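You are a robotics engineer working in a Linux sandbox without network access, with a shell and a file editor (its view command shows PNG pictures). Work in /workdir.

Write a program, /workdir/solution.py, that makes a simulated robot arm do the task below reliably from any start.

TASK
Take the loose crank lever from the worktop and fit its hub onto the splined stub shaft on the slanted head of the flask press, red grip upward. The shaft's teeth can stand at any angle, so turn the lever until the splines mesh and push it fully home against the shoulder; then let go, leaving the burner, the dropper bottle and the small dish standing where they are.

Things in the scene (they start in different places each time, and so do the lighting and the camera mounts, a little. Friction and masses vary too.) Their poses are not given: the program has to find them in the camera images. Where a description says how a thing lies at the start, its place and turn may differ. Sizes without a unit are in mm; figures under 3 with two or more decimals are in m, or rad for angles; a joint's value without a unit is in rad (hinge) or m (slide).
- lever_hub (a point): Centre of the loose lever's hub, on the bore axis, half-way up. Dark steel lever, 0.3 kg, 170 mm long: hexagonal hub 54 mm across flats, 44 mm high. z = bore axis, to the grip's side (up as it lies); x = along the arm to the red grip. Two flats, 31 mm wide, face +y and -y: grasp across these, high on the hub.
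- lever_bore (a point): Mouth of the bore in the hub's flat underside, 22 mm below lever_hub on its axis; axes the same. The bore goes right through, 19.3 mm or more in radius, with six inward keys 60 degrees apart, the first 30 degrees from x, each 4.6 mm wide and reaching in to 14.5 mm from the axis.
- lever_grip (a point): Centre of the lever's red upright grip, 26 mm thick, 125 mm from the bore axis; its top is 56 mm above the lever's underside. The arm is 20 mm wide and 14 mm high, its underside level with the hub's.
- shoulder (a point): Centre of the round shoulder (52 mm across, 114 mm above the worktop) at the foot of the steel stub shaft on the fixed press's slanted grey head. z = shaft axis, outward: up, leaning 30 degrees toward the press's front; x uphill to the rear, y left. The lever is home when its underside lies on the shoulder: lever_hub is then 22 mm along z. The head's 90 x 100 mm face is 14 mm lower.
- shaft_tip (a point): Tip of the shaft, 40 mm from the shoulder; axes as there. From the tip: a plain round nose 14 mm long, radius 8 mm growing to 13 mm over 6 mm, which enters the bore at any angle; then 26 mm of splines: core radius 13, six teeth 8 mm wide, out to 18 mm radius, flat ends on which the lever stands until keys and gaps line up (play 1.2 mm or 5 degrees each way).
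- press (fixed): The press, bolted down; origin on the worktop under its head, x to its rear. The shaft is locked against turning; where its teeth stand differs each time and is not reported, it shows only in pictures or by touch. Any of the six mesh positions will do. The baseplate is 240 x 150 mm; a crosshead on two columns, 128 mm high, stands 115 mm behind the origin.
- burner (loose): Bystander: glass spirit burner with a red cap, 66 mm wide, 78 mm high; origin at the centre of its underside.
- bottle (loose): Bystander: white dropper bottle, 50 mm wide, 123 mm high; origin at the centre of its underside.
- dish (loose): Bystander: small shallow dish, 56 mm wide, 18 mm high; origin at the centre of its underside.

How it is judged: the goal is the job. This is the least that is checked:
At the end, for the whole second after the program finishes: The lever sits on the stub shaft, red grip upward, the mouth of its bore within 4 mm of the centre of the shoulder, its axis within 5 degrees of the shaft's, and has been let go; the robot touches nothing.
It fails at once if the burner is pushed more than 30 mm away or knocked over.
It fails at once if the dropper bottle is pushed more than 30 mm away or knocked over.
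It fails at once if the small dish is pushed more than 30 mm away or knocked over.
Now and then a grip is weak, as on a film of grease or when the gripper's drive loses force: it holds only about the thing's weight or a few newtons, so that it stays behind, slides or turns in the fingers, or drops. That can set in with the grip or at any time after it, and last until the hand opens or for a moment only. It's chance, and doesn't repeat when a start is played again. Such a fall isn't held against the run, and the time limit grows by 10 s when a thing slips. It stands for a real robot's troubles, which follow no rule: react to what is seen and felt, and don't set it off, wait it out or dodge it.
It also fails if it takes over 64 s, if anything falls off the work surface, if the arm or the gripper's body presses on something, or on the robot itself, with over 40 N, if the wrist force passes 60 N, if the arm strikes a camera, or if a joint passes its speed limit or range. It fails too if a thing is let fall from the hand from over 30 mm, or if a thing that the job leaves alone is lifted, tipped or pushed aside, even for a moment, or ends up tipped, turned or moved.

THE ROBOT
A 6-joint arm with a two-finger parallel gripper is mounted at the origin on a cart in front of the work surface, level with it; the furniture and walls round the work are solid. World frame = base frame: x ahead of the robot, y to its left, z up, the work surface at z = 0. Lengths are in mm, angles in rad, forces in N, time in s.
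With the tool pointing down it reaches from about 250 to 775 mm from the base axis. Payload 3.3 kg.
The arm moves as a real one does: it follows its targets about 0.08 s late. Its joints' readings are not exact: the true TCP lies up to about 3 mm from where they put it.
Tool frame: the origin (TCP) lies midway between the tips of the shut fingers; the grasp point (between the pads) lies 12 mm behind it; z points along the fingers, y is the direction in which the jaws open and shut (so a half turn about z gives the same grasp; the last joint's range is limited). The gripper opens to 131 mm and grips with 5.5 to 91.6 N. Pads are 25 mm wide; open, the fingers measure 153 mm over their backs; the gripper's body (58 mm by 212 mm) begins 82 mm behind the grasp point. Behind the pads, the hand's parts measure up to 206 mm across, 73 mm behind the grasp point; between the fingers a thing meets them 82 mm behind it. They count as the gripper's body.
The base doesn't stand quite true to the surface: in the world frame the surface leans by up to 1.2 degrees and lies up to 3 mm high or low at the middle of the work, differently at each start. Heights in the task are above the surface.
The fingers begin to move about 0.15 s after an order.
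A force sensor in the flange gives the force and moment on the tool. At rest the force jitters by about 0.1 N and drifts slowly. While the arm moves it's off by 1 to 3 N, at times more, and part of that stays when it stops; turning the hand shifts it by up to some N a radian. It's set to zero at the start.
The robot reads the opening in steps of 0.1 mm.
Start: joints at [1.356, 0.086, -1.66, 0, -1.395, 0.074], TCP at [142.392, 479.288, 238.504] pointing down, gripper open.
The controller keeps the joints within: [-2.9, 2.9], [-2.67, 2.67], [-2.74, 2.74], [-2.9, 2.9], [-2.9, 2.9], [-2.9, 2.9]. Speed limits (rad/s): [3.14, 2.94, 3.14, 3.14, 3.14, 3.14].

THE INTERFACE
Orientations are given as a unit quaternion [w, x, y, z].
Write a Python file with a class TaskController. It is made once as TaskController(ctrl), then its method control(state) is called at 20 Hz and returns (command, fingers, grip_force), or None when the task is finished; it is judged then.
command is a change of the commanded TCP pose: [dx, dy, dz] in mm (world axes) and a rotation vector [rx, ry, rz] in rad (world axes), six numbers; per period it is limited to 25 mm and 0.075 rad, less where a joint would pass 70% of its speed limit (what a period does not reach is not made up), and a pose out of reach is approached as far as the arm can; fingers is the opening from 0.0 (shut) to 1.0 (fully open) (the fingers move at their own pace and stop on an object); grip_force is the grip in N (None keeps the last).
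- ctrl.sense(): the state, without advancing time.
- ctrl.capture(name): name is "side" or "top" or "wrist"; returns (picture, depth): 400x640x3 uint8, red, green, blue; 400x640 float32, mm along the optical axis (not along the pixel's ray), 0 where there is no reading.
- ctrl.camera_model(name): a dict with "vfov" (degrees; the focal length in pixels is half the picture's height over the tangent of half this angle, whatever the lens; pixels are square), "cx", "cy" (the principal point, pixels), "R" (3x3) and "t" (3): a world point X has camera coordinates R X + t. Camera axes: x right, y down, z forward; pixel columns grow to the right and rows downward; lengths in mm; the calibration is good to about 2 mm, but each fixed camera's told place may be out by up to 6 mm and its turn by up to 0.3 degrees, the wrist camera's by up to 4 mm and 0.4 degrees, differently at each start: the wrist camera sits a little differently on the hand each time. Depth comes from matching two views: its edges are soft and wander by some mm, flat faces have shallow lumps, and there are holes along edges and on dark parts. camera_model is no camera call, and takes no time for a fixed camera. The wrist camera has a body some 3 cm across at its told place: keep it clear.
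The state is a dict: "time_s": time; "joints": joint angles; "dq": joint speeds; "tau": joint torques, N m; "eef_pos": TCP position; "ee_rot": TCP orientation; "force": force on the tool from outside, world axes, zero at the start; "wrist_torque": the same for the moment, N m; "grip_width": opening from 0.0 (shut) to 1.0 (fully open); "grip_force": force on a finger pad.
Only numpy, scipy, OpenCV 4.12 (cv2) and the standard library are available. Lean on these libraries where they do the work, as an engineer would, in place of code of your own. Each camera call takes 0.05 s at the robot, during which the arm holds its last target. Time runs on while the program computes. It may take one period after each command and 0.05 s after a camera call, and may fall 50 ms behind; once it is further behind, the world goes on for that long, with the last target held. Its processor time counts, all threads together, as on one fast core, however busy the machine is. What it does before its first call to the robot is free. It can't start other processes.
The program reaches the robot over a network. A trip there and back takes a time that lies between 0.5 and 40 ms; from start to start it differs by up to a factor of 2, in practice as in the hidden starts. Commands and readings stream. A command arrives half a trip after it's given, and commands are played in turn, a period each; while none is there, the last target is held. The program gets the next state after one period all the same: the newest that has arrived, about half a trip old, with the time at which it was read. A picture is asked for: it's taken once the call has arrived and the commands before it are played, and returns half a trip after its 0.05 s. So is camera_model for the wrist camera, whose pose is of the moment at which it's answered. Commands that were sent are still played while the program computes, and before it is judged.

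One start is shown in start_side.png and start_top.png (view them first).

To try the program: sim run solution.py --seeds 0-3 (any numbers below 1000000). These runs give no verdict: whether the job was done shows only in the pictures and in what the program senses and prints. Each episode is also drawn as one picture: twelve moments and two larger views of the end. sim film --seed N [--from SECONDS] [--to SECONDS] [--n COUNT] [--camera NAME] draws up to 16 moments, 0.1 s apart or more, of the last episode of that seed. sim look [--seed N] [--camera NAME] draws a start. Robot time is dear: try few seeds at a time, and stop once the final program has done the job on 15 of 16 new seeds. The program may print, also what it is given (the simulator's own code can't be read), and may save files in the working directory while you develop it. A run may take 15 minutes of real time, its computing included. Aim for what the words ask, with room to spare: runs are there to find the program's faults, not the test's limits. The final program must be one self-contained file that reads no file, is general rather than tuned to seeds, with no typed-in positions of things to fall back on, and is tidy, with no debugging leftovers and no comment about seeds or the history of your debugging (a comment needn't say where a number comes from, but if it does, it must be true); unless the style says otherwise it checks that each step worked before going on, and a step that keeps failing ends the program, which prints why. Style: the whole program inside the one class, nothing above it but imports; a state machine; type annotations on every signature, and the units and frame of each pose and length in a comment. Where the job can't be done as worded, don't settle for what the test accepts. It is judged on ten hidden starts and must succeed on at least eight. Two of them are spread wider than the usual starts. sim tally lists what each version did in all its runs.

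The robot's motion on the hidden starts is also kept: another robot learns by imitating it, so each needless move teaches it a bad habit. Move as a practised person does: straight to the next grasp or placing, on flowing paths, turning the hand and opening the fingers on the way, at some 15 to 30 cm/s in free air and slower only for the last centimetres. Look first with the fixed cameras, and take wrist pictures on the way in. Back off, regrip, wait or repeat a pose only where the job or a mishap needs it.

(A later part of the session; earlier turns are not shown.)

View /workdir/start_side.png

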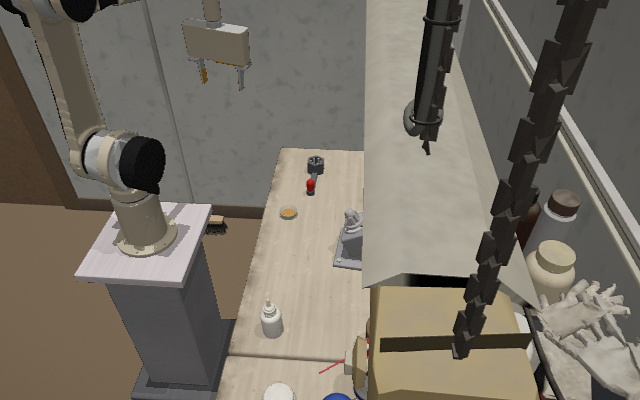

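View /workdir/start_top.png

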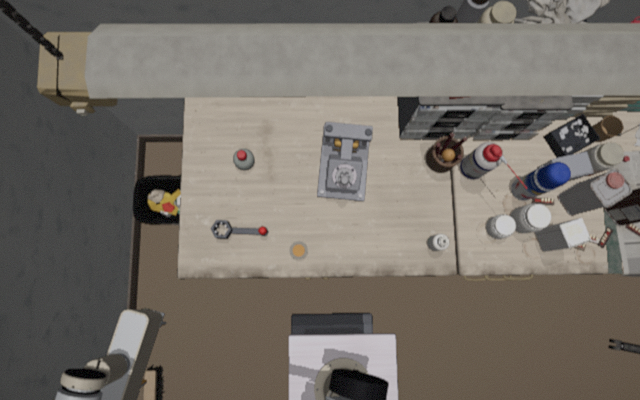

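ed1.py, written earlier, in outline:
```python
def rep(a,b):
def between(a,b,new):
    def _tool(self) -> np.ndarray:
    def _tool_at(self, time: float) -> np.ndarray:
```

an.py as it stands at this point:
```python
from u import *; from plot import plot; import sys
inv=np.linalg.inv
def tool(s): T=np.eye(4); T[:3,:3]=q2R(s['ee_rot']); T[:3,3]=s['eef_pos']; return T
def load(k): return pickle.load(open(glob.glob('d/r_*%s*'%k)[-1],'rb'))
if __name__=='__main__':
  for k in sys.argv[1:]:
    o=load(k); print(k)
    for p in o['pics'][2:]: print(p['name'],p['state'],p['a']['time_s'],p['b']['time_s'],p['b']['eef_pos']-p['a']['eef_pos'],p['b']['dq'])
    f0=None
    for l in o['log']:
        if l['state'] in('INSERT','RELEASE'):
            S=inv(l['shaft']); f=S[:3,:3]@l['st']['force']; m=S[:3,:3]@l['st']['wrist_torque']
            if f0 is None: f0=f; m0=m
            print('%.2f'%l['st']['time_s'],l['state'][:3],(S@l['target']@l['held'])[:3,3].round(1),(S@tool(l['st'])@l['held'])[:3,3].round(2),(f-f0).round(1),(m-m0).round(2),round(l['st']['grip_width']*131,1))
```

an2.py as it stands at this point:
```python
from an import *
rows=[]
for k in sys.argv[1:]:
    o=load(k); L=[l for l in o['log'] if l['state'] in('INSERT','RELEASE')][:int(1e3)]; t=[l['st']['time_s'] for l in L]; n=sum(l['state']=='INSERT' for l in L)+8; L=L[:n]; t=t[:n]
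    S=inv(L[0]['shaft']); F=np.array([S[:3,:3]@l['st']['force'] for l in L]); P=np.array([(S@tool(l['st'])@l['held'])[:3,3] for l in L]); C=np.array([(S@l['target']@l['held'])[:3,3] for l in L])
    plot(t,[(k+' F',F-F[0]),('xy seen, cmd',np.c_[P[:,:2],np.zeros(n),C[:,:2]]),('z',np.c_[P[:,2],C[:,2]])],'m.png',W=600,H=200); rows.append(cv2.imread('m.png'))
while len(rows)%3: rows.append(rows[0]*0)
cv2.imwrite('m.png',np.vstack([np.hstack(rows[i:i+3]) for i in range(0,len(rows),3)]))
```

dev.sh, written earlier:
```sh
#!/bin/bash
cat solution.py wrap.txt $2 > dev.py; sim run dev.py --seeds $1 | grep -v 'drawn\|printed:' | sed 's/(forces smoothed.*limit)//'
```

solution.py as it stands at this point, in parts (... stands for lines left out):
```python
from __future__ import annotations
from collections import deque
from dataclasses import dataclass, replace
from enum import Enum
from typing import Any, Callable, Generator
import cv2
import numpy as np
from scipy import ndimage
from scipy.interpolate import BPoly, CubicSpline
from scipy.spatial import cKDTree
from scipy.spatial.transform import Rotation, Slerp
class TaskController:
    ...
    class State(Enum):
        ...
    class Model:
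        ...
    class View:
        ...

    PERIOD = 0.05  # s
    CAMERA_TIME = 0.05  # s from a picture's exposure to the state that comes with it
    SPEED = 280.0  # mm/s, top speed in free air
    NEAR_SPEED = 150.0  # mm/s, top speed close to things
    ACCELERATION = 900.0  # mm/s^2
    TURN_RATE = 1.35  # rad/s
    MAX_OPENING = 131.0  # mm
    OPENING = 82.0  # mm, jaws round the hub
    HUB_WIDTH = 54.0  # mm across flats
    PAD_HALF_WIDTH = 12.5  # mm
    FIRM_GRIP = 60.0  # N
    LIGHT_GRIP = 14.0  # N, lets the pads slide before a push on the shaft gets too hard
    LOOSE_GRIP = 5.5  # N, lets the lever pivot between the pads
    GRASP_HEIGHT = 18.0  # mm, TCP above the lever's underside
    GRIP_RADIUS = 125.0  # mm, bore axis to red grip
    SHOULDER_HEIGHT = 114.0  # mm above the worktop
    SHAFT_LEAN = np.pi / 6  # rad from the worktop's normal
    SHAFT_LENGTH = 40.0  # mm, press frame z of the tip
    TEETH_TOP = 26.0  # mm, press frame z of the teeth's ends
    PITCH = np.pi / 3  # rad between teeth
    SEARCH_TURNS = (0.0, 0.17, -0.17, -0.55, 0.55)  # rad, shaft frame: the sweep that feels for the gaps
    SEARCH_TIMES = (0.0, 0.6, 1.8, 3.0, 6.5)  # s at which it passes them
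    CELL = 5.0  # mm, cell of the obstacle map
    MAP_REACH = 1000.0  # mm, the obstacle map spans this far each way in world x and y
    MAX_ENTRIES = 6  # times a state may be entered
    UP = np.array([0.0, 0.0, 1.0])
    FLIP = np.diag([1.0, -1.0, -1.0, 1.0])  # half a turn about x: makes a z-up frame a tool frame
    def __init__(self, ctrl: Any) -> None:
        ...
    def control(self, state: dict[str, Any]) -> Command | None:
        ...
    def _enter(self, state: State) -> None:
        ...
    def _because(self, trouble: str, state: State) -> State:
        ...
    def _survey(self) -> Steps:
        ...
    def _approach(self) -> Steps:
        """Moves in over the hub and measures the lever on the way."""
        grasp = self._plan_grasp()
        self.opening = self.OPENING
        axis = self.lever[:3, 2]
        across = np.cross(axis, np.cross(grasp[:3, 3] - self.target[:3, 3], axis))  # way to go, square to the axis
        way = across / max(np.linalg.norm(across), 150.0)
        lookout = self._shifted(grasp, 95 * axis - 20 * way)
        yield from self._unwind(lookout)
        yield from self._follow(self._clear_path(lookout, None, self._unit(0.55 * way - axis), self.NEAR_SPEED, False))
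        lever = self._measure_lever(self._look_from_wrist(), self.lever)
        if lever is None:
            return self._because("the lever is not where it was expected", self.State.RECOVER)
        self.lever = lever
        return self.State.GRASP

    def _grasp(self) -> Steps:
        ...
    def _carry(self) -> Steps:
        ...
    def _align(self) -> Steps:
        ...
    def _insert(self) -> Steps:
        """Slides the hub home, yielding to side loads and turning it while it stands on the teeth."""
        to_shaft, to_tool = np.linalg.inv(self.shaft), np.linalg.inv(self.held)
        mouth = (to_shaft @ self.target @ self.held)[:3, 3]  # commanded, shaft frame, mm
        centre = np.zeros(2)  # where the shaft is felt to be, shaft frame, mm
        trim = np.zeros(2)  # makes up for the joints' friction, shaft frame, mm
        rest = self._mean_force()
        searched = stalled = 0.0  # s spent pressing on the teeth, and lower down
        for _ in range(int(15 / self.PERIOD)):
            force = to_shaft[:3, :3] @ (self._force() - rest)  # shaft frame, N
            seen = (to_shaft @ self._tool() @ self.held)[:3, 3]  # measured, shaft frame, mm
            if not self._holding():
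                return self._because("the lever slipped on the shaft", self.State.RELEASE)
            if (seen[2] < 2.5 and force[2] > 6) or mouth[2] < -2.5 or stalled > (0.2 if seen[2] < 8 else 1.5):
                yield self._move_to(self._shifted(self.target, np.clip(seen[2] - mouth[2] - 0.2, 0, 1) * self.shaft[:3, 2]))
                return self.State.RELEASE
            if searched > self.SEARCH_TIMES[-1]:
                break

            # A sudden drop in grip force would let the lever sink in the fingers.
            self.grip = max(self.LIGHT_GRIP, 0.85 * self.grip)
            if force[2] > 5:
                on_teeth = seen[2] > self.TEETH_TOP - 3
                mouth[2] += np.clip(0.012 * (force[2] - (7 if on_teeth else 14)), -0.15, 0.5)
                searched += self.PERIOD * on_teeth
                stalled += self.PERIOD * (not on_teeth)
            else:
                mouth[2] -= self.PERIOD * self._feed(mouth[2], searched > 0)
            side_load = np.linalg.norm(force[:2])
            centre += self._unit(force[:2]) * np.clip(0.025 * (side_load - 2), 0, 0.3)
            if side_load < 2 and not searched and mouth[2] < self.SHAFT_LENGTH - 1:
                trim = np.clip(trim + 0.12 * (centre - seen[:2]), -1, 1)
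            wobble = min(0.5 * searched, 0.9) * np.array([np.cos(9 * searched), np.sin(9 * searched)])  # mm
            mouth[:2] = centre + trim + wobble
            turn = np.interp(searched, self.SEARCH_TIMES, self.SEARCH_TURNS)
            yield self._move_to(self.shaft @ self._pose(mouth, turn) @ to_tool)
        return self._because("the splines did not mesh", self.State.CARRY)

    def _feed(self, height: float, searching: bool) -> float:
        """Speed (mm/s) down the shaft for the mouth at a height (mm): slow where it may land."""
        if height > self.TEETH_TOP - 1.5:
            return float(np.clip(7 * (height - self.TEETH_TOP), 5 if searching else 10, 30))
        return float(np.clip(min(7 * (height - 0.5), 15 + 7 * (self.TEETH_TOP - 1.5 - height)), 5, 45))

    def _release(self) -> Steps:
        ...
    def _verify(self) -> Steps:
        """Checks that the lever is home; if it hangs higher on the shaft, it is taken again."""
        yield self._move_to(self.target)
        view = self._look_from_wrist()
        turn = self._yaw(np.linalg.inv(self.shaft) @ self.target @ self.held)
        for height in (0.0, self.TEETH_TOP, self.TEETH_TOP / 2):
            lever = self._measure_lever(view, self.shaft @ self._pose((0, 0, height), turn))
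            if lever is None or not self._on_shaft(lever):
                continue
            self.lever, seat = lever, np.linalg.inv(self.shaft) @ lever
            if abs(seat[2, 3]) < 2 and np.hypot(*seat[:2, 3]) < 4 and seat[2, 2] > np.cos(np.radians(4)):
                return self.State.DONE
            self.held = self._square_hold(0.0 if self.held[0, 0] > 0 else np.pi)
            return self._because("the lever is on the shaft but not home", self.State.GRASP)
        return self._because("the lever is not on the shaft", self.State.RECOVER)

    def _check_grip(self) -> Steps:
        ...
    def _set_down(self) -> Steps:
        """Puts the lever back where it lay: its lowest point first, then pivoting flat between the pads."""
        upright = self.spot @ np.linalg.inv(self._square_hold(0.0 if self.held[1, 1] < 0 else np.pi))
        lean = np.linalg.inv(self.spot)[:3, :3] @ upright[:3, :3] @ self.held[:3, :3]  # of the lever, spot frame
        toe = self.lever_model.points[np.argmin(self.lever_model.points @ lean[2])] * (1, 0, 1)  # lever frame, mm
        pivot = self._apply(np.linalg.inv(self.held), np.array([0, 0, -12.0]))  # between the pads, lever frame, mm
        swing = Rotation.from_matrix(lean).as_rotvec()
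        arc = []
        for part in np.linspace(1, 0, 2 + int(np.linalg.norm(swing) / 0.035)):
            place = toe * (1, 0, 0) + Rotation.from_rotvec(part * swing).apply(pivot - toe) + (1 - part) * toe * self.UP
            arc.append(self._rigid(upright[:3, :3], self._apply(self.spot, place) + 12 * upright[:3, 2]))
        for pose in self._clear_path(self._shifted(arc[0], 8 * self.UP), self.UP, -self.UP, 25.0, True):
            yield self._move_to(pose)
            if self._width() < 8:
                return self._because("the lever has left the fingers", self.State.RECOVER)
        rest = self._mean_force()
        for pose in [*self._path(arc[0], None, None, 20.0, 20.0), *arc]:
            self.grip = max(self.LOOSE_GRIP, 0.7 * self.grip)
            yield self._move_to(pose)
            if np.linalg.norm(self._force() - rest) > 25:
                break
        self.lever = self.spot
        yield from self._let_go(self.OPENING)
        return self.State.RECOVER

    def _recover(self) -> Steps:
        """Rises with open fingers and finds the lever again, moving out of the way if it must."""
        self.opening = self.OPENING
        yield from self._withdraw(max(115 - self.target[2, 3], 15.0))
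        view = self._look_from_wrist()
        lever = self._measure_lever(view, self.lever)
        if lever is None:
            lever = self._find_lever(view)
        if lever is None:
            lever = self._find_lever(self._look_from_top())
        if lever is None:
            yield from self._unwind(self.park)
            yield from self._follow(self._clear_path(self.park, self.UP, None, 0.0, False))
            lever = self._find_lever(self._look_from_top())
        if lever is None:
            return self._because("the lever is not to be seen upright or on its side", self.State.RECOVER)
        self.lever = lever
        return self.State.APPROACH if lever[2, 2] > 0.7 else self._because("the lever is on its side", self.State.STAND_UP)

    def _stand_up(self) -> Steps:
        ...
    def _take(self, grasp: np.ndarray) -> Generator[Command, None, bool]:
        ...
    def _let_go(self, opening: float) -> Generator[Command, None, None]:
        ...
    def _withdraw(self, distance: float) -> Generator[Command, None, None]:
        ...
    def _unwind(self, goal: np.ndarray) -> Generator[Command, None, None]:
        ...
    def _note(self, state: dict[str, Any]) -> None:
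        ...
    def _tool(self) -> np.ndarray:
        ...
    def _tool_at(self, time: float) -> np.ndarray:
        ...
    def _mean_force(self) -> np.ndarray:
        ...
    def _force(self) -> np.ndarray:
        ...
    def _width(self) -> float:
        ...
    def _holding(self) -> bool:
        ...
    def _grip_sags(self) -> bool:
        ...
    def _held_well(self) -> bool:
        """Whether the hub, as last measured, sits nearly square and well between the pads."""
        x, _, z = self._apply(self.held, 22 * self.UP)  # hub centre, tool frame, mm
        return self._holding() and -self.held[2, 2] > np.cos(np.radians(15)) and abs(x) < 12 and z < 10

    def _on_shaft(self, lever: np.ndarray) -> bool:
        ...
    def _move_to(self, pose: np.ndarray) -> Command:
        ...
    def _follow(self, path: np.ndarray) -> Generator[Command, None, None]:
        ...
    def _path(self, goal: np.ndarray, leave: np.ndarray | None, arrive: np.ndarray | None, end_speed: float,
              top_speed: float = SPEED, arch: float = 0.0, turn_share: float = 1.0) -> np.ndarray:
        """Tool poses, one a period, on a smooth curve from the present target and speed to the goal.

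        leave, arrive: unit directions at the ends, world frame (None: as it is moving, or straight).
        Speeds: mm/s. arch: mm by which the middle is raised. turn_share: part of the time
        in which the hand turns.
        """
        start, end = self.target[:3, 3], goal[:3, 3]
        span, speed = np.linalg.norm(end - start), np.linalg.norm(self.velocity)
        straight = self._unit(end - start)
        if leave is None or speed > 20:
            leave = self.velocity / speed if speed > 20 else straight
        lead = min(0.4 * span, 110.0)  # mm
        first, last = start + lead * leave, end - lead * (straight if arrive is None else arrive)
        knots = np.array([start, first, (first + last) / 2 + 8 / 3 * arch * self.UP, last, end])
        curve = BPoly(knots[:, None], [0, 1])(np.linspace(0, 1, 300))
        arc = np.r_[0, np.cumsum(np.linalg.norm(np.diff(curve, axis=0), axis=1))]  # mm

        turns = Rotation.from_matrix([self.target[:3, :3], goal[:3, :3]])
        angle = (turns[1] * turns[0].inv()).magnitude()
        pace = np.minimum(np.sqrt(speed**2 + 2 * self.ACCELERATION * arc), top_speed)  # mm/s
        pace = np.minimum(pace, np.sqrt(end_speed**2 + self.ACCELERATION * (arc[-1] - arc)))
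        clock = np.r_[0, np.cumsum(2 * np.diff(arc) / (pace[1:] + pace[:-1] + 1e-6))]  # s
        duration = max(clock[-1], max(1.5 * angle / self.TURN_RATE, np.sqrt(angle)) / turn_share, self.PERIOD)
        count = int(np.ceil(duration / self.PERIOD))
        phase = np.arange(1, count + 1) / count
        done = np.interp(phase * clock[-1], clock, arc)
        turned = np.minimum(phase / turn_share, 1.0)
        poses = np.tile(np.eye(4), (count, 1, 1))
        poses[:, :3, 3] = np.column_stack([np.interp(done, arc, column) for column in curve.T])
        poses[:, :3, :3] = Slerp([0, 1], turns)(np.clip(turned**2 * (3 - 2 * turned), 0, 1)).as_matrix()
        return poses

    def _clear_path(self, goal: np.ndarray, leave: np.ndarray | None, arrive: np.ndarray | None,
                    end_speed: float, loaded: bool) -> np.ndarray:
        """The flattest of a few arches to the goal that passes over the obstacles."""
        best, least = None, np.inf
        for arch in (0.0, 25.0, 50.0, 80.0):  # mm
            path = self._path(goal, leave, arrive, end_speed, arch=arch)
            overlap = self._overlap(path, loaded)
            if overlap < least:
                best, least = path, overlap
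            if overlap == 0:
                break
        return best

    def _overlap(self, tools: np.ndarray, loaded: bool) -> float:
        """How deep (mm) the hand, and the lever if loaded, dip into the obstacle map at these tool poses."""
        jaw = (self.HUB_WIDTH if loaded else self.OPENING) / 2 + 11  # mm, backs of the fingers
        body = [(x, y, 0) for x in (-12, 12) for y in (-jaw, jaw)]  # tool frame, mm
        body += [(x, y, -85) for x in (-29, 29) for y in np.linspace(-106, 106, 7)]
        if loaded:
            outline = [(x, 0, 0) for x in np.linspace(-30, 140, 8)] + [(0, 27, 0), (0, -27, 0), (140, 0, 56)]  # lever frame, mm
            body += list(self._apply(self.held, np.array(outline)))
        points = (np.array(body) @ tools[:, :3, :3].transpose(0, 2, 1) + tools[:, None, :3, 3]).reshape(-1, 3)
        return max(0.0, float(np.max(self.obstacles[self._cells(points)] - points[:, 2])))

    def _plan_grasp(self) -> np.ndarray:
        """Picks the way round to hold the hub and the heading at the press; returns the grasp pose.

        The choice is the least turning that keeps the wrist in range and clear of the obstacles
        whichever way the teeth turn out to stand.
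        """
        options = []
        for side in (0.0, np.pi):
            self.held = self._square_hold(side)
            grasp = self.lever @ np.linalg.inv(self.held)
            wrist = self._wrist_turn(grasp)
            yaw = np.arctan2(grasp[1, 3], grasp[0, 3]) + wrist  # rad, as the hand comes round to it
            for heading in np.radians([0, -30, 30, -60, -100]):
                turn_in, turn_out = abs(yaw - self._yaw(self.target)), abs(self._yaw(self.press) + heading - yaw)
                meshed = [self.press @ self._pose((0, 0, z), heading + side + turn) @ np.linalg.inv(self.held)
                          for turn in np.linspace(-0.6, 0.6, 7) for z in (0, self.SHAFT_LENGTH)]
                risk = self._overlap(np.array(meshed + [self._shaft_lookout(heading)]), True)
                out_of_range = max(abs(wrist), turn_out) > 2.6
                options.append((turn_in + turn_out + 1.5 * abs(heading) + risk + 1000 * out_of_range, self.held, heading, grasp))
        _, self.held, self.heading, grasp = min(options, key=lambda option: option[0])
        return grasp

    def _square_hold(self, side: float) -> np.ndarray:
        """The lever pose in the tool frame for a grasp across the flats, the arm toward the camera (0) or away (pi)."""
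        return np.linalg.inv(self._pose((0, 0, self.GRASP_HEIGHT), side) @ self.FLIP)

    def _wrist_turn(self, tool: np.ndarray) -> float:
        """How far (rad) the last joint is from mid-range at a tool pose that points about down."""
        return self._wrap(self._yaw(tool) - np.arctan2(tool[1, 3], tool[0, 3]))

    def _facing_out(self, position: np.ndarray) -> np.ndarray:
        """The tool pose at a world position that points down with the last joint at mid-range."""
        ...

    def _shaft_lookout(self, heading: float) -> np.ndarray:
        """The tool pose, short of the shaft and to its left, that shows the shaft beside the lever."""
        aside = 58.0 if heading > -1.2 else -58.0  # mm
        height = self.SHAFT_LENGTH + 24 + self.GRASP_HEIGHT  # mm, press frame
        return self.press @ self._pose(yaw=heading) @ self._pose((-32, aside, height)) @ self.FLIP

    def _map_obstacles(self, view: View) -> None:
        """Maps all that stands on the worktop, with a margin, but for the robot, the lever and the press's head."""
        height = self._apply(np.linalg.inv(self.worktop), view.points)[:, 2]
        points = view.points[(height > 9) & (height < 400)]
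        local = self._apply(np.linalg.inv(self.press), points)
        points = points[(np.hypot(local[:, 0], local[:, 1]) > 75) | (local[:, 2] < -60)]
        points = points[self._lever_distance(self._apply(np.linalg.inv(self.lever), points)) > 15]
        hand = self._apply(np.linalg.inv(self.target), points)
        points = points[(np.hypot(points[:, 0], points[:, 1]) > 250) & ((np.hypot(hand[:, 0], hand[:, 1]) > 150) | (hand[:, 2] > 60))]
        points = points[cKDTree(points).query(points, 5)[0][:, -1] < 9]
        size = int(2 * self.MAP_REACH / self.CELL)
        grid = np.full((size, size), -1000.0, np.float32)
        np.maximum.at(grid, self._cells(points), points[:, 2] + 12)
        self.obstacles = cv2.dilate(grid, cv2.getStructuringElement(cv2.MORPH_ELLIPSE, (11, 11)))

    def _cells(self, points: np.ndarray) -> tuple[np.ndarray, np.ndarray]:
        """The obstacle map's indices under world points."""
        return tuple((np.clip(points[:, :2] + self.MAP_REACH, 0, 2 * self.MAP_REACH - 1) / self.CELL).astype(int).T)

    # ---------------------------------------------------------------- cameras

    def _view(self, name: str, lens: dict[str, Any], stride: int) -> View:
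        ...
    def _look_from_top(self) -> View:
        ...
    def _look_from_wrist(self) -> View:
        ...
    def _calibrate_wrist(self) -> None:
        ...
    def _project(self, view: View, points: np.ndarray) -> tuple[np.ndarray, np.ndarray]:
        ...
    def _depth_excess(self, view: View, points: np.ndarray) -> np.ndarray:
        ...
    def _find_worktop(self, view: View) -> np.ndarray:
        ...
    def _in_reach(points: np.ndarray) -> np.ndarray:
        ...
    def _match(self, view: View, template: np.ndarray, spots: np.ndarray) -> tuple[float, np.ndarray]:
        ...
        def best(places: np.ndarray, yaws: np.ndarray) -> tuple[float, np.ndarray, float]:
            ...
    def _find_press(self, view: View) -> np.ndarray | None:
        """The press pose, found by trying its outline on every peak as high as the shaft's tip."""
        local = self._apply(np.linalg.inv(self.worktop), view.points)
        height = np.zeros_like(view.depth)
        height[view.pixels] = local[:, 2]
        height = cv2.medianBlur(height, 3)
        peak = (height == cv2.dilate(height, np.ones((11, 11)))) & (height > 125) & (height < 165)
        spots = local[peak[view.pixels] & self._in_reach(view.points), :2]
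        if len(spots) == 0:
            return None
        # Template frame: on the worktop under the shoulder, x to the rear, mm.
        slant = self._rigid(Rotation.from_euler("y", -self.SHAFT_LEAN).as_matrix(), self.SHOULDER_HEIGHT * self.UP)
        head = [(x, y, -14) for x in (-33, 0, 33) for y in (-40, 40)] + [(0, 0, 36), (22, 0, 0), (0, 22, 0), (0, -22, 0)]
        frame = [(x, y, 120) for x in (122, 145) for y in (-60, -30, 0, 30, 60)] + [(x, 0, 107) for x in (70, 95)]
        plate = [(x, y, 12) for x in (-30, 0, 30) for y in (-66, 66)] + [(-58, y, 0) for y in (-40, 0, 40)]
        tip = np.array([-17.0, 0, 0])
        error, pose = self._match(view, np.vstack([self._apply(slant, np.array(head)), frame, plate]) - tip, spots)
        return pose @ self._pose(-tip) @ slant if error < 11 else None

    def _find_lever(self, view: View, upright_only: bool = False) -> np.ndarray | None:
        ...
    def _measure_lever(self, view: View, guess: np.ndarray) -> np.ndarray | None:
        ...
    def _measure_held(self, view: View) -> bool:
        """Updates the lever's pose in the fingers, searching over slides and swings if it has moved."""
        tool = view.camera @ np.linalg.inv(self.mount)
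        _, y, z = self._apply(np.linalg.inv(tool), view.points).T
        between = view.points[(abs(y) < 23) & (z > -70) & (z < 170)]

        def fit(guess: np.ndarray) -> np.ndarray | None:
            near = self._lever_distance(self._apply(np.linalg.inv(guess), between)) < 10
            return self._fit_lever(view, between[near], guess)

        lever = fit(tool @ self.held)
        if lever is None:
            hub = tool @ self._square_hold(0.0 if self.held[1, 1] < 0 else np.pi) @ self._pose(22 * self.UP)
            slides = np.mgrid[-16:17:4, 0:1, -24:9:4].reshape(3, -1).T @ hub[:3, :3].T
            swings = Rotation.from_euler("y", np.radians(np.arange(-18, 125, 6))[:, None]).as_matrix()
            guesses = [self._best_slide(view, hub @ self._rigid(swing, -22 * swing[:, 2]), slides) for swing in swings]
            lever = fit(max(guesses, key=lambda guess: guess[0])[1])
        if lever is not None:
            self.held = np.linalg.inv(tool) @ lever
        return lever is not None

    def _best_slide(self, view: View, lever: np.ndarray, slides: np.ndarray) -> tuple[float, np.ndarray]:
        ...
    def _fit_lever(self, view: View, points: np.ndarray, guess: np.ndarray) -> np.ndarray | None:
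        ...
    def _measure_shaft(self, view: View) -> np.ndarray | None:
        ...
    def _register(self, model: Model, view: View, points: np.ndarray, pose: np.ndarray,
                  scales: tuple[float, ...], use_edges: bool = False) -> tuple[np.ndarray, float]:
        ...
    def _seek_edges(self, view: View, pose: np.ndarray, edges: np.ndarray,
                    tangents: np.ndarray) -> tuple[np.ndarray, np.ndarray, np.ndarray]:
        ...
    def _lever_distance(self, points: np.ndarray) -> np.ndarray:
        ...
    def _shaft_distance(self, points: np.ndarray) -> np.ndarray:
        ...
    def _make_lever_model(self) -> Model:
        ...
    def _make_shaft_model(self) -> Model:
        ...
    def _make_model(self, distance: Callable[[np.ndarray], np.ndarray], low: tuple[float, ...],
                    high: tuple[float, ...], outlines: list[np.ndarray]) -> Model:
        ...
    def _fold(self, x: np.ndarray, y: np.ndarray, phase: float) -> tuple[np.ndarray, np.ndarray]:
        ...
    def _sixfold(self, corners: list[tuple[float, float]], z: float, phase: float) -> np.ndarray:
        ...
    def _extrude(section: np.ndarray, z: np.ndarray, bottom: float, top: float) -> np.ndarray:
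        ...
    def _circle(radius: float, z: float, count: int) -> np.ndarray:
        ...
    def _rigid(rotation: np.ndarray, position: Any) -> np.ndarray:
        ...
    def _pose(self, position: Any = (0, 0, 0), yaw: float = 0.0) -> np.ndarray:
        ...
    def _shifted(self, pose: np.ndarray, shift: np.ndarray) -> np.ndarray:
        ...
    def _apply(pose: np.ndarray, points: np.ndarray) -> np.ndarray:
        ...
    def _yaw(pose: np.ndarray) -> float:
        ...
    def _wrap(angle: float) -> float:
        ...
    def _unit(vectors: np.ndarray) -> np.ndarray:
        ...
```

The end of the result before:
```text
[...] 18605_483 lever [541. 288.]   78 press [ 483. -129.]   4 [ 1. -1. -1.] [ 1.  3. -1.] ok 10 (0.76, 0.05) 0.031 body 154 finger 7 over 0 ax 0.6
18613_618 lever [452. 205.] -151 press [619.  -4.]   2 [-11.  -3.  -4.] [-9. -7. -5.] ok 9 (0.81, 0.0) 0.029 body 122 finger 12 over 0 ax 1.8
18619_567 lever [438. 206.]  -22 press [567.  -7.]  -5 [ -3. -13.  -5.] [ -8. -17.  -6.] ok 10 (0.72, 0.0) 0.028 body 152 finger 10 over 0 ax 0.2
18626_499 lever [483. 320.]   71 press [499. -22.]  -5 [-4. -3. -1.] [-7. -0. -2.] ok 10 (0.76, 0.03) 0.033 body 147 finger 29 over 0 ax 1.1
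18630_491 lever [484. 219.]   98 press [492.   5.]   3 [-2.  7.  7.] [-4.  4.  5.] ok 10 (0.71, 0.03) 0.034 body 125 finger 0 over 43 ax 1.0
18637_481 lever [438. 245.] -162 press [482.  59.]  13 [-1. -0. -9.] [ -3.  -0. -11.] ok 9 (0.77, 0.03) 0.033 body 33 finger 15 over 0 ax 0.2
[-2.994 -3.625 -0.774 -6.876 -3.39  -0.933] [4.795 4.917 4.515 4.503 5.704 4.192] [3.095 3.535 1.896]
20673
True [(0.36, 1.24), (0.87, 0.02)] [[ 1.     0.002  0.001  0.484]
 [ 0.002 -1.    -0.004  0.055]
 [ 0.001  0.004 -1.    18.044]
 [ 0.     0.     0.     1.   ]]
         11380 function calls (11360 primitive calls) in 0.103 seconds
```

```bash
cd /workdir; python3 - <<'E'
import ed1
from ed1 import *
rep('''        self.lever = lever
        return self.State.GRASP''','''        if self.lever is self.spot:
            self._correct_survey(lever)
        self.lever = lever
        return self.State.GRASP''')
rep('''    def _cells(self''','''    def _correct_survey(self, lever: np.ndarray) -> None:
        """Moves all that the top camera placed by the error it made on the lever, now measured from close by."""
        error = lever[:3, 3] - self.spot[:3, 3]  # world frame, mm
        self.spot = lever.copy()
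        self.press = self.shaft = self._shifted(self.press, error)
        self.worktop = self._shifted(self.worktop, error)
        self.obstacles = np.roll(self.obstacles, np.round(error[:2] / self.CELL).astype(int), axis=(0, 1)) + error[2]

    def _cells(self''')
between("    def _map_obstacles","        hand = self._apply",'''    def _map_obstacles(self, view: View) -> None:
        """Maps, with a margin, what stands on the worktop but for the robot, the lever and low things.

        Low things, such as the dish, are cleared by lifting straight up before anything else.
        """
        height = self._apply(np.linalg.inv(self.worktop), view.points)[:, 2]
        points = view.points[(height > 26) & (height < 400)]
        points = points[self._lever_distance(self._apply(np.linalg.inv(self.lever), points)) > 15]
''')
rep("(11, 11)))\n\n    def _correct","(9, 9)))\n\n    def _correct")
between("    def _clear_path","    def _plan_grasp",'''    def _clear_path(self, goal: np.ndarray, leave: np.ndarray | None, arrive: np.ndarray | None,
                    end_speed: float, loaded: bool) -> np.ndarray:
        """A path to the goal, arched no more than it takes to pass over the obstacles."""
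        outline, options = self._outline(loaded), []
        for arch in (0.0, 15.0, 30.0, 55.0, 85.0):  # mm
            path = self._path(goal, leave, arrive, end_speed, arch=arch, turning=(0.14 if loaded else 0.0, 1.0))
            overlap = self._overlap(path, outline)
            options.append((overlap + 0.1 * arch, path))
            if overlap == 0:
                break
        return min(options, key=lambda option: option[0])[1]

    def _outline(self, loaded: bool) -> np.ndarray:
        """Points on the underside of the hand, and of the lever if loaded: tool frame, mm."""
        jaw = (self.HUB_WIDTH if loaded else self.OPENING) / 2 + 11  # backs of the fingers
        hand = [(x, y, 0) for x in (-12, 12) for y in (-jaw, jaw)]
        hand += [(x, y, -85) for x in (-29, 29) for y in np.linspace(-106, 106, 7)]
        lever = [(x, 0, 0) for x in np.linspace(-30, 140, 8)] + [(0, 27, 0), (0, -27, 0), (140, 0, 56)]  # lever frame
        return np.vstack([hand, self._apply(self.held, np.array(lever))]) if loaded else np.array(hand)

    def _overlap(self, tools: np.ndarray, outline: np.ndarray) -> float:
        """How deep (mm) each point of an outline dips into the obstacle map at these tool poses, summed."""
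        points = (outline @ tools[:, :3, :3].transpose(0, 2, 1) + tools[:, None, :3, 3]).reshape(-1, 3)
        depth = self.obstacles[self._cells(points)] - points[:, 2]
        return float(np.maximum(depth.reshape(len(tools), -1).max(axis=0), 0).sum())

''')
rep('''                risk = self._overlap(np.array(meshed + [self._shaft_lookout(heading)]), True)
''','''                risk = self._overlap(np.array(meshed + [self._shaft_lookout(heading)]), overhang)
''')
rep('''            wrist = self._wrist_turn(grasp)
''','''            outline = self._outline(True)
            overhang = outline[np.hypot(outline[:, 0], outline[:, 1]) > 100]  # what reaches beyond the press's head
            wrist = self._wrist_turn(grasp)
''')
rep("arch: float = 0.0, turn_share: float = 1.0)","arch: float = 0.0, turning: tuple[float, float] = (0.0, 1.0))")
rep("""turn_share: part of the time
        in which the hand turns.""","""turning: the shares of the time
        at which the hand starts and stops turning.""")
rep("np.sqrt(angle)) / turn_share","np.sqrt(angle)) / np.ptp(turning)")
rep("np.minimum(phase / turn_share, 1.0)","np.interp(phase, turning, (0, 1))")
for k in ("0.85","0.8","0.6"): rep("turn_share=%s)"%k,"turning=(0.0, %s))"%k)
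rep("tip = np.array([-17.0, 0, 0])","tip = np.array([-17.0, 0, 0])")
open('solution.py','w').write(ed1.s)
E
cat > injA.txt <<'E'
    def _measure_shaft(s, v):
        r=super()._measure_shaft(v)
        if s.entries[s.State.ALIGN]==1:
            rng=np.random.default_rng(); k=rng.integers(3); a=rng.uniform(0,6.28)
            e=[(0,rng.choice([-1,1])*rng.uniform(8,30)),(2.5,0),(1.5,rng.choice([-1,1])*rng.uniform(5,15))][k]; print('inject lateral, angle',e)
            r=r@s._pose((e[0]*np.cos(a),e[0]*np.sin(a),0),np.radians(e[1]))
        return r
E
./dev.sh 35-40 injA.txt
```

```text
seed 35: ran (19.04 s, 0.1 s of it while the program computed)
  peaks : {'wrist_N': 28.69, 'joint_speed': 0.69}
    inject lateral, angle (1.5, np.float64(11.368044556903087))
    10.9 s: the lever is on the shaft but not home
    Lever fitted.
    APPROACH@0.0 GRASP@2.0 CARRY@3.2 ALIGN@4.5 INSERT@5.2 RELEASE@9.8 VERIFY@10.7 GRASP@10.9 CARRY@12.2 ALIGN@13.7 INSERT@14.6 RELEASE@16.6 VERIFY@17.6 DONE@17.7
    held [  0.24  -0.55 -19.77] [-179.86    0.34    1.63] final [ 0.64 -0.58  0.23] [ 0.13  0.35 -0.1 ] shares [0.76, 0.89, 0.81, 0.8, 0.9, 0.81, 0.68] head 0 d/r_18802_481.pkl
seed 36: ran (9.5 s, 0.21 s of it while the program computed)
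  peaks : {'wrist_N': 24.08, 'joint_speed': 0.33}
    inject lateral, angle (2.5, 0)
    Lever fitted.
    APPROACH@0.0 GRASP@1.9 CARRY@3.2 ALIGN@4.5 INSERT@5.3 RELEASE@7.0 VERIFY@8.0 DONE@8.1
    held [ -0.26   0.02 -17.35] [-0.2   0.13 -0.22] final [ 1.26 -0.45  0.26] [ 0.2  -0.25  0.1 ] shares [0.71, 0.86, 0.82, 0.7] head 0 d/r_18789_476.pkl
seed 37: ran (12.12 s, 0.22 s of it while the program computed)
  peaks : {'wrist_N': 16.13, 'joint_speed': 0.32}
    inject lateral, angle (1.5, np.float64(6.349089443913595))
    Lever fitted.
    APPROACH@0.0 GRASP@2.4 CARRY@3.6 ALIGN@5.6 INSERT@6.5 RELEASE@9.8 VERIFY@10.7 DONE@10.8
    held [ -1.02  -0.2  -17.62] [-0.22  0.33 -0.51] final [-0.81  2.09  0.02] [-6.33  0.03 -0.31] shares [0.72, 0.86, 0.8, 0.73] head 0 d/r_18792_633.pkl
seed 38: ran (10.59 s, 0.32 s of it while the program computed)
  peaks : {'wrist_N': 18.26, 'joint_speed': 0.35}
    inject lateral, angle (0, np.float64(-13.94487556399029))
    Lever fitted.
    APPROACH@0.0 GRASP@2.0 CARRY@3.3 ALIGN@5.0 INSERT@5.7 RELEASE@8.1 VERIFY@9.0 DONE@9.2
    held [  0.5   -0.   -15.77] [-179.81    0.12    0.02] final [ 0.06 -1.25  0.5 ] [14.41 -0.06  0.1 ] shares [0.74, 0.9, 0.81, 0.69] head 0 d/r_18789_569.pkl
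seed 39: ran (9.78 s, 0.15 s of it while the program computed)
  peaks : {'wrist_N': 13.16, 'joint_speed': 0.29}
    inject lateral, angle (2.5, 0)
    Lever fitted.
    APPROACH@0.0 GRASP@2.1 CARRY@3.3 ALIGN@4.6 INSERT@5.3 RELEASE@7.3 VERIFY@8.3 DONE@8.4
    held [  0.6    0.1  -16.99] [-179.88   -0.14   -0.04] final [-0.83 -3.21  0.35] [0.08 0.32 0.17] shares [0.79, 0.92, 0.8, 0.67] head 0 d/r_18806_660.pkl
seed 40: ran (13.42 s, 0.11 s of it while the program computed)
  peaks : {'wrist_N': 26.97, 'joint_speed': 0.44}
    inject lateral, angle (0, np.float64(22.882613709719642))
    Lever fitted.
    APPROACH@0.0 GRASP@2.2 CARRY@3.4 ALIGN@6.0 INSERT@6.9 RELEASE@11.1 VERIFY@12.0 DONE@12.1
    held [  0.88  -0.17 -17.26] [-0.2   0.2  -0.76] final [-1.37  1.09  0.84] [-22.4    1.57   1.22] shares [0.71, 0.85, 0.79, 0.65] head 0 d/r_18813_497.pkl
6 run
```

```bash
cd /workdir; python3 -c "
from an import *
o=load('18802_481')
for l in o['log']:
    if abs(l['st']['dq']).max()>1.6: print(l['state'],l['st']['time_s'],l['st']['joints'],l['st']['dq'])
"; python3 an2.py 18802_481 18813_497 18792_633 2>&1 | tail -1; sed -i 's/L=\[l for l in o\[.log.\] if l\[.state.\] in(.INSERT.,.RELEASE.)\]\[:int(1e3)\]/L=[l for l in o["log"] if l["state"] in("INSERT","RELEASE")]/; s/n=sum(l\[.state.\]==.INSERT. for l in L)+8/n=[l["state"] for l in L].index("RELEASE")+8/' an2.py;  python3 an2.py 18802_481 18813_497 18792_633
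```

View /workdir/m.png

```text
GRASP 11.2667 [ 0.242 -0.64  -2.511 -0.114 -0.604  0.502] [ 0.487 -0.447 -0.953 -1.284  1.161  1.723]
GRASP 11.3167 [ 0.267 -0.661 -2.559 -0.186 -0.547  0.596] [ 0.495 -0.386 -0.958 -1.607  1.125  2.015]
GRASP 11.3667 [ 0.29  -0.678 -2.605 -0.273 -0.493  0.701] [ 0.435 -0.278 -0.888 -1.807  1.012  2.13 ]
GRASP 11.4167 [ 0.309 -0.688 -2.646 -0.366 -0.445  0.809] [ 0.319 -0.121 -0.759 -1.894  0.91   2.164]
GRASP 11.4667 [ 0.322 -0.69  -2.68  -0.461 -0.402  0.914] [ 0.172  0.037 -0.603 -1.86   0.834  2.006]
```

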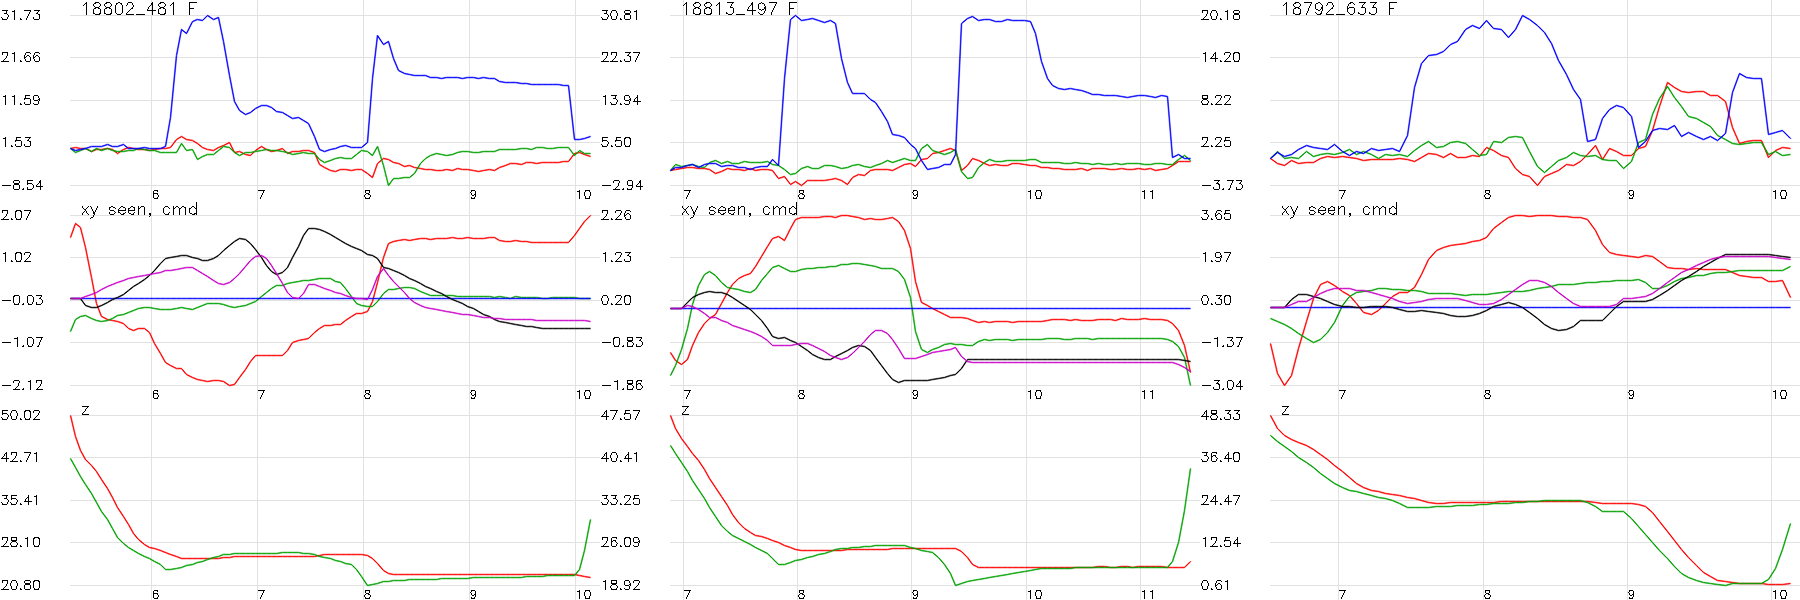

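```bash
cd /workdir; python3 - <<'E'
import ed1
from ed1 import *
rep('''            self.lever, seat = lever, np.linalg.inv(self.shaft) @ lever
''','''            self.lever, seat = lever, np.linalg.inv(self.shaft) @ lever
''')
rep('''            self.held = self._square_hold(0.0 if self.held[0, 0] > 0 else np.pi)
''','''            self.lever = self.shaft @ self._pose(self._apply(seat, 22 * self.UP) - 22 * self.UP, self._yaw(seat))
            self.held = self._square_hold(self._side())
''')
ed1.s=ed1.s.replace("0.0 if self.held[1, 1] < 0 else np.pi","self._side()")
rep('''    def _wrist_turn(''','''    def _side(self) -> float:
        """The way round the lever is held: its arm toward the camera (0) or away (pi)."""
        return 0.0 if self.held[1, 1] < 0 else np.pi

    def _wrist_turn(''')
rep('''        """Whether the hub, as last measured, sits nearly square and well between the pads."""
        x, _, z = self._apply(self.held, 22 * self.UP)  # hub centre, tool frame, mm
        return self._holding() and -self.held[2, 2] > np.cos(np.radians(15)) and abs(x) < 12 and z < 10
''','''        """Whether the hub, as last measured, is well between the pads and square enough to be fitted."""
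        x, _, z = self._apply(self.held, 22 * self.UP)  # hub centre, tool frame, mm
        tilt = np.arccos(min(-self.held[2, 2], 1.0))
        tool = self.press @ self._pose((0, 0, 65), self.heading + self._side()) @ np.linalg.inv(self.held)
        cramped = np.linalg.norm(self._apply(tool, -self.HAND_LENGTH * self.UP) - self.ARM_ROOT) < self.MIN_FOLD
        return self._holding() and abs(x) < 12 and z < 10 and tilt < np.radians(3 if cramped else 15)
''')
rep("    MAX_OPENING =","    ARM_ROOT = np.array([0.0, 0.0, 279.0])  # mm, world frame: where the first two joints' axes meet\n    HAND_LENGTH = 348.0  # mm, wrist to TCP\n    MIN_FOLD = 235.0  # mm, the wrist is kept this far from the arm's root to spare the elbow's range\n    MAX_OPENING =")
rep("stalled > (0.2 if seen[2] < 8 else 1.5)","stalled > 0.25")
rep('''                on_teeth = seen[2] > self.TEETH_TOP - 3
''','''                on_teeth = seen[2] > self.TEETH_TOP / 2
                landing = seen[2] if on_teeth else landing
''')
rep('''            else:
                mouth[2] -= self.PERIOD * self._feed(mouth[2], searched > 0)''','''            else:
                feeling = searched > 0 and seen[2] > landing - 2
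                mouth[2] -= self.PERIOD * (5.0 if feeling else self._feed(mouth[2]))''')
rep("        searched = stalled = 0.0","        landing = self.TEETH_TOP  # height at which the hub last stood on the teeth, shaft frame, mm\n        searched = stalled = 0.0")
rep("height: float, searching: bool)","height: float)")
rep("5 if searching else 10","10")
open('solution.py','w').write(ed1.s)
E
cat > injB.txt <<'E'
    def inject(s,r):
        if r is None: return r
        if not hasattr(s,'k'): s.k=0; s.when=np.random.default_rng().choice([2,6,10,14,18,24]); print('drop at step',s.when)
        if s.state.name in('CARRY','ALIGN') or s.k: s.k+=1
        if s.when<=s.k<s.when+4: return r[0],58/131,r[2]
        return r
E
./dev.sh 41-48 injB.txt
```

```text
seed 41: stopped at 11.49 s: the arm or the gripper's body pressed on something with over 40 N (gripper body/arm wrist3 on drawers_l_c24) (11.49 s, 0.42 s of it while the program computed)
  peaks : {'wrist_N': 38.27, 'joint_speed': 0.72}
    drop at step 10
    3.7 s: felt the lever slip or knock
    4.2 s: the grip is not good enough to go on
    6.0 s: the lever is on its side
    7.6 s: the lever on its side could not be grasped
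    9.1 s: the lever is not where it was expected
    10.5 s: the lever is not where it was expected
seed 42: ran (11.26 s, 0.38 s of it while the program computed)
  peaks : {'wrist_N': 8.22, 'joint_speed': 0.25}
    drop at step 2
    3.2 s: felt the lever slip or knock
    Lever fitted.
    APPROACH@0.0 GRASP@1.9 CARRY@3.1 CHECK_GRIP@3.2 CARRY@3.7 ALIGN@6.0 INSERT@6.8 RELEASE@8.9 VERIFY@9.8 DONE@9.9
    held [ -0.11  -0.   -27.41] [180.    -0.12   0.16] final [ 0.78  0.16 -0.28] [0.27 0.31 0.04] shares [0.79, 0.84, 0.9, 0.81, 0.68] head 0 d/r_18898_677.pkl
seed 43: ran (15.5 s, 0.76 s of it while the program computed)
  peaks : {'wrist_N': 6.99, 'joint_speed': 0.54}
    drop at step 10
    4.9 s: felt the lever slip or knock
    5.4 s: the grip is not good enough to go on
    5.5 s: the lever has left the fingers
    7.0 s: the lever is not where it was expected
    Lever fitted.
    APPROACH@0.0 GRASP@3.0 CARRY@4.2 CHECK_GRIP@4.9 SET_DOWN@5.4 RECOVER@5.5 APPROACH@5.9 RECOVER@7.0 APPROACH@7.4 GRASP@8.3 CARRY@9.5 ALIGN@10.6 INSERT@11.4 RELEASE@13.1 VERIFY@14.0 DONE@14.1
    held [ -1.41   0.25 -17.32] [179.86  -0.25  -0.07] final [ 0.7  -2.11  0.15] [-0.32 -0.05 -0.44] shares [0.74, 0.43, 0.53, 0.48, 0.46, 0.8, 0.9, 0.83, 0.68] head 0 d/r_18924_454.pkl
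seed 44: ran (15.12 s, 0.39 s of it while the program computed)
  peaks : {'wrist_N': 8.7, 'joint_speed': 0.31}
    drop at step 6
    4.3 s: felt the lever slip or knock
    4.8 s: the grip is not good enough to go on
    4.9 s: the lever has left the fingers
    9.1 s: felt the lever slip
    Lever fitted.
    APPROACH@0.0 GRASP@2.7 CARRY@3.9 CHECK_GRIP@4.3 SET_DOWN@4.8 RECOVER@4.9 APPROACH@5.4 GRASP@5.7 CARRY@6.9 ALIGN@8.6 CHECK_GRIP@9.1 CARRY@9.2 ALIGN@9.8 INSERT@10.7 RELEASE@12.7 VERIFY@13.6 DONE@13.7
    held [ -0.97   0.18 -18.52] [179.83   0.98   0.05] final [1.06 0.13 0.23] [-0.45  0.12 -0.16] shares [0.75, 0.29, 0.5, 0.83, 0.8, 0.9, 0.79, 0.87, 0.91, 0.78, 0.69] head 0 d/r_18909_597.pkl
seed 45: ran (13.44 s, 0.4 s of it while the program computed)
  peaks : {'wrist_N': 17.88, 'joint_speed': 0.39}
    drop at step 14
    4.2 s: felt the lever slip or knock
    4.6 s: the grip is not good enough to go on
    4.7 s: the lever has left the fingers
    Lever fitted.
    APPROACH@0.0 GRASP@2.1 CARRY@3.3 CHECK_GRIP@4.2 SET_DOWN@4.6 RECOVER@4.7 APPROACH@5.2 GRASP@5.8 CARRY@7.0 ALIGN@8.3 INSERT@9.1 RELEASE@11.1 VERIFY@12.0 DONE@12.1
    held [ -0.79  -0.18 -18.59] [ 0.08  0.29 -0.33] final [-0.86  0.5   0.15] [ 0.13  0.19 -0.4 ] shares [0.78, 0.31, 0.29, 0.78, 0.87, 0.8, 0.73] head 0 d/r_18927_463.pkl
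seed 46: ran (17.45 s, 0.15 s of it while the program computed)
  peaks : {'wrist_N': 6.62, 'joint_speed': 0.49}
    drop at step 18
    4.2 s: felt the lever slip or knock
    4.7 s: the grip is not good enough to go on
    4.7 s: the lever has left the fingers
    Lever fitted.
    APPROACH@0.0 GRASP@2.0 CARRY@3.2 CHECK_GRIP@4.2 SET_DOWN@4.7 RECOVER@4.7 APPROACH@7.7 GRASP@10.0 CARRY@11.2 ALIGN@12.3 INSERT@13.1 RELEASE@15.1 VERIFY@16.0 DONE@16.1
    held [  0.02   0.38 -17.32] [-179.48   -0.1    -0.21] final [ 0.27 -1.    0.37] [ 0.56 -0.09 -0.43] shares [0.78, 0.39, 0.49, 0.79, 0.89, 0.81, 0.69] head 0 d/r_18940_567.pkl
seed 47: ran (15.47 s, 0.28 s of it while the program computed)
  peaks : {'wrist_N': 10.66, 'joint_speed': 0.47}
    drop at step 10
    4.2 s: felt the lever slip or knock
    4.6 s: the grip is not good enough to go on
    4.7 s: the lever has left the fingers
    6.1 s: the lever is not where it was expected
    Lever fitted.
    APPROACH@0.0 GRASP@2.2 CARRY@3.5 CHECK_GRIP@4.2 SET_DOWN@4.6 RECOVER@4.7 APPROACH@5.1 RECOVER@6.1 APPROACH@6.6 GRASP@7.6 CARRY@8.8 ALIGN@10.6 INSERT@11.5 RELEASE@13.1 VERIFY@14.0 DONE@14.2
    held [  0.07  -0.14 -17.7 ] [180.     0.14   0.3 ] final [ 0.19 -1.38 -0.29] [-0.57  0.38  0.18] shares [0.76, 0.38, 0.53, 0.58, 0.74, 0.89, 0.82, 0.68] head 0 d/r_18957_611.pkl
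seed 48: ran (14.48 s, 0.1 s of it while the program computed)
  peaks : {'wrist_N': 13.07, 'joint_speed': 0.32}
    drop at step 6
    4.3 s: felt the lever slip or knock
    4.7 s: the grip is not good enough to go on
    4.8 s: the lever has left the fingers
    Lever fitted.
    APPROACH@0.0 GRASP@2.6 CARRY@3.8 CHECK_GRIP@4.3 SET_DOWN@4.7 RECOVER@4.8 APPROACH@5.6 GRASP@5.9 CARRY@7.1 ALIGN@9.2 INSERT@10.0 RELEASE@12.1 VERIFY@13.0 DONE@13.2
    held [ -1.81   0.05 -17.58] [-0.33  0.18  0.06] final [-0.06  0.63  0.11] [-0.04 -0.15 -0.14] shares [0.76, 0.31, 0.15, 0.79, 0.75, 0.88, 0.82, 0.76] head 0 d/r_18949_537.pkl
8 run
```

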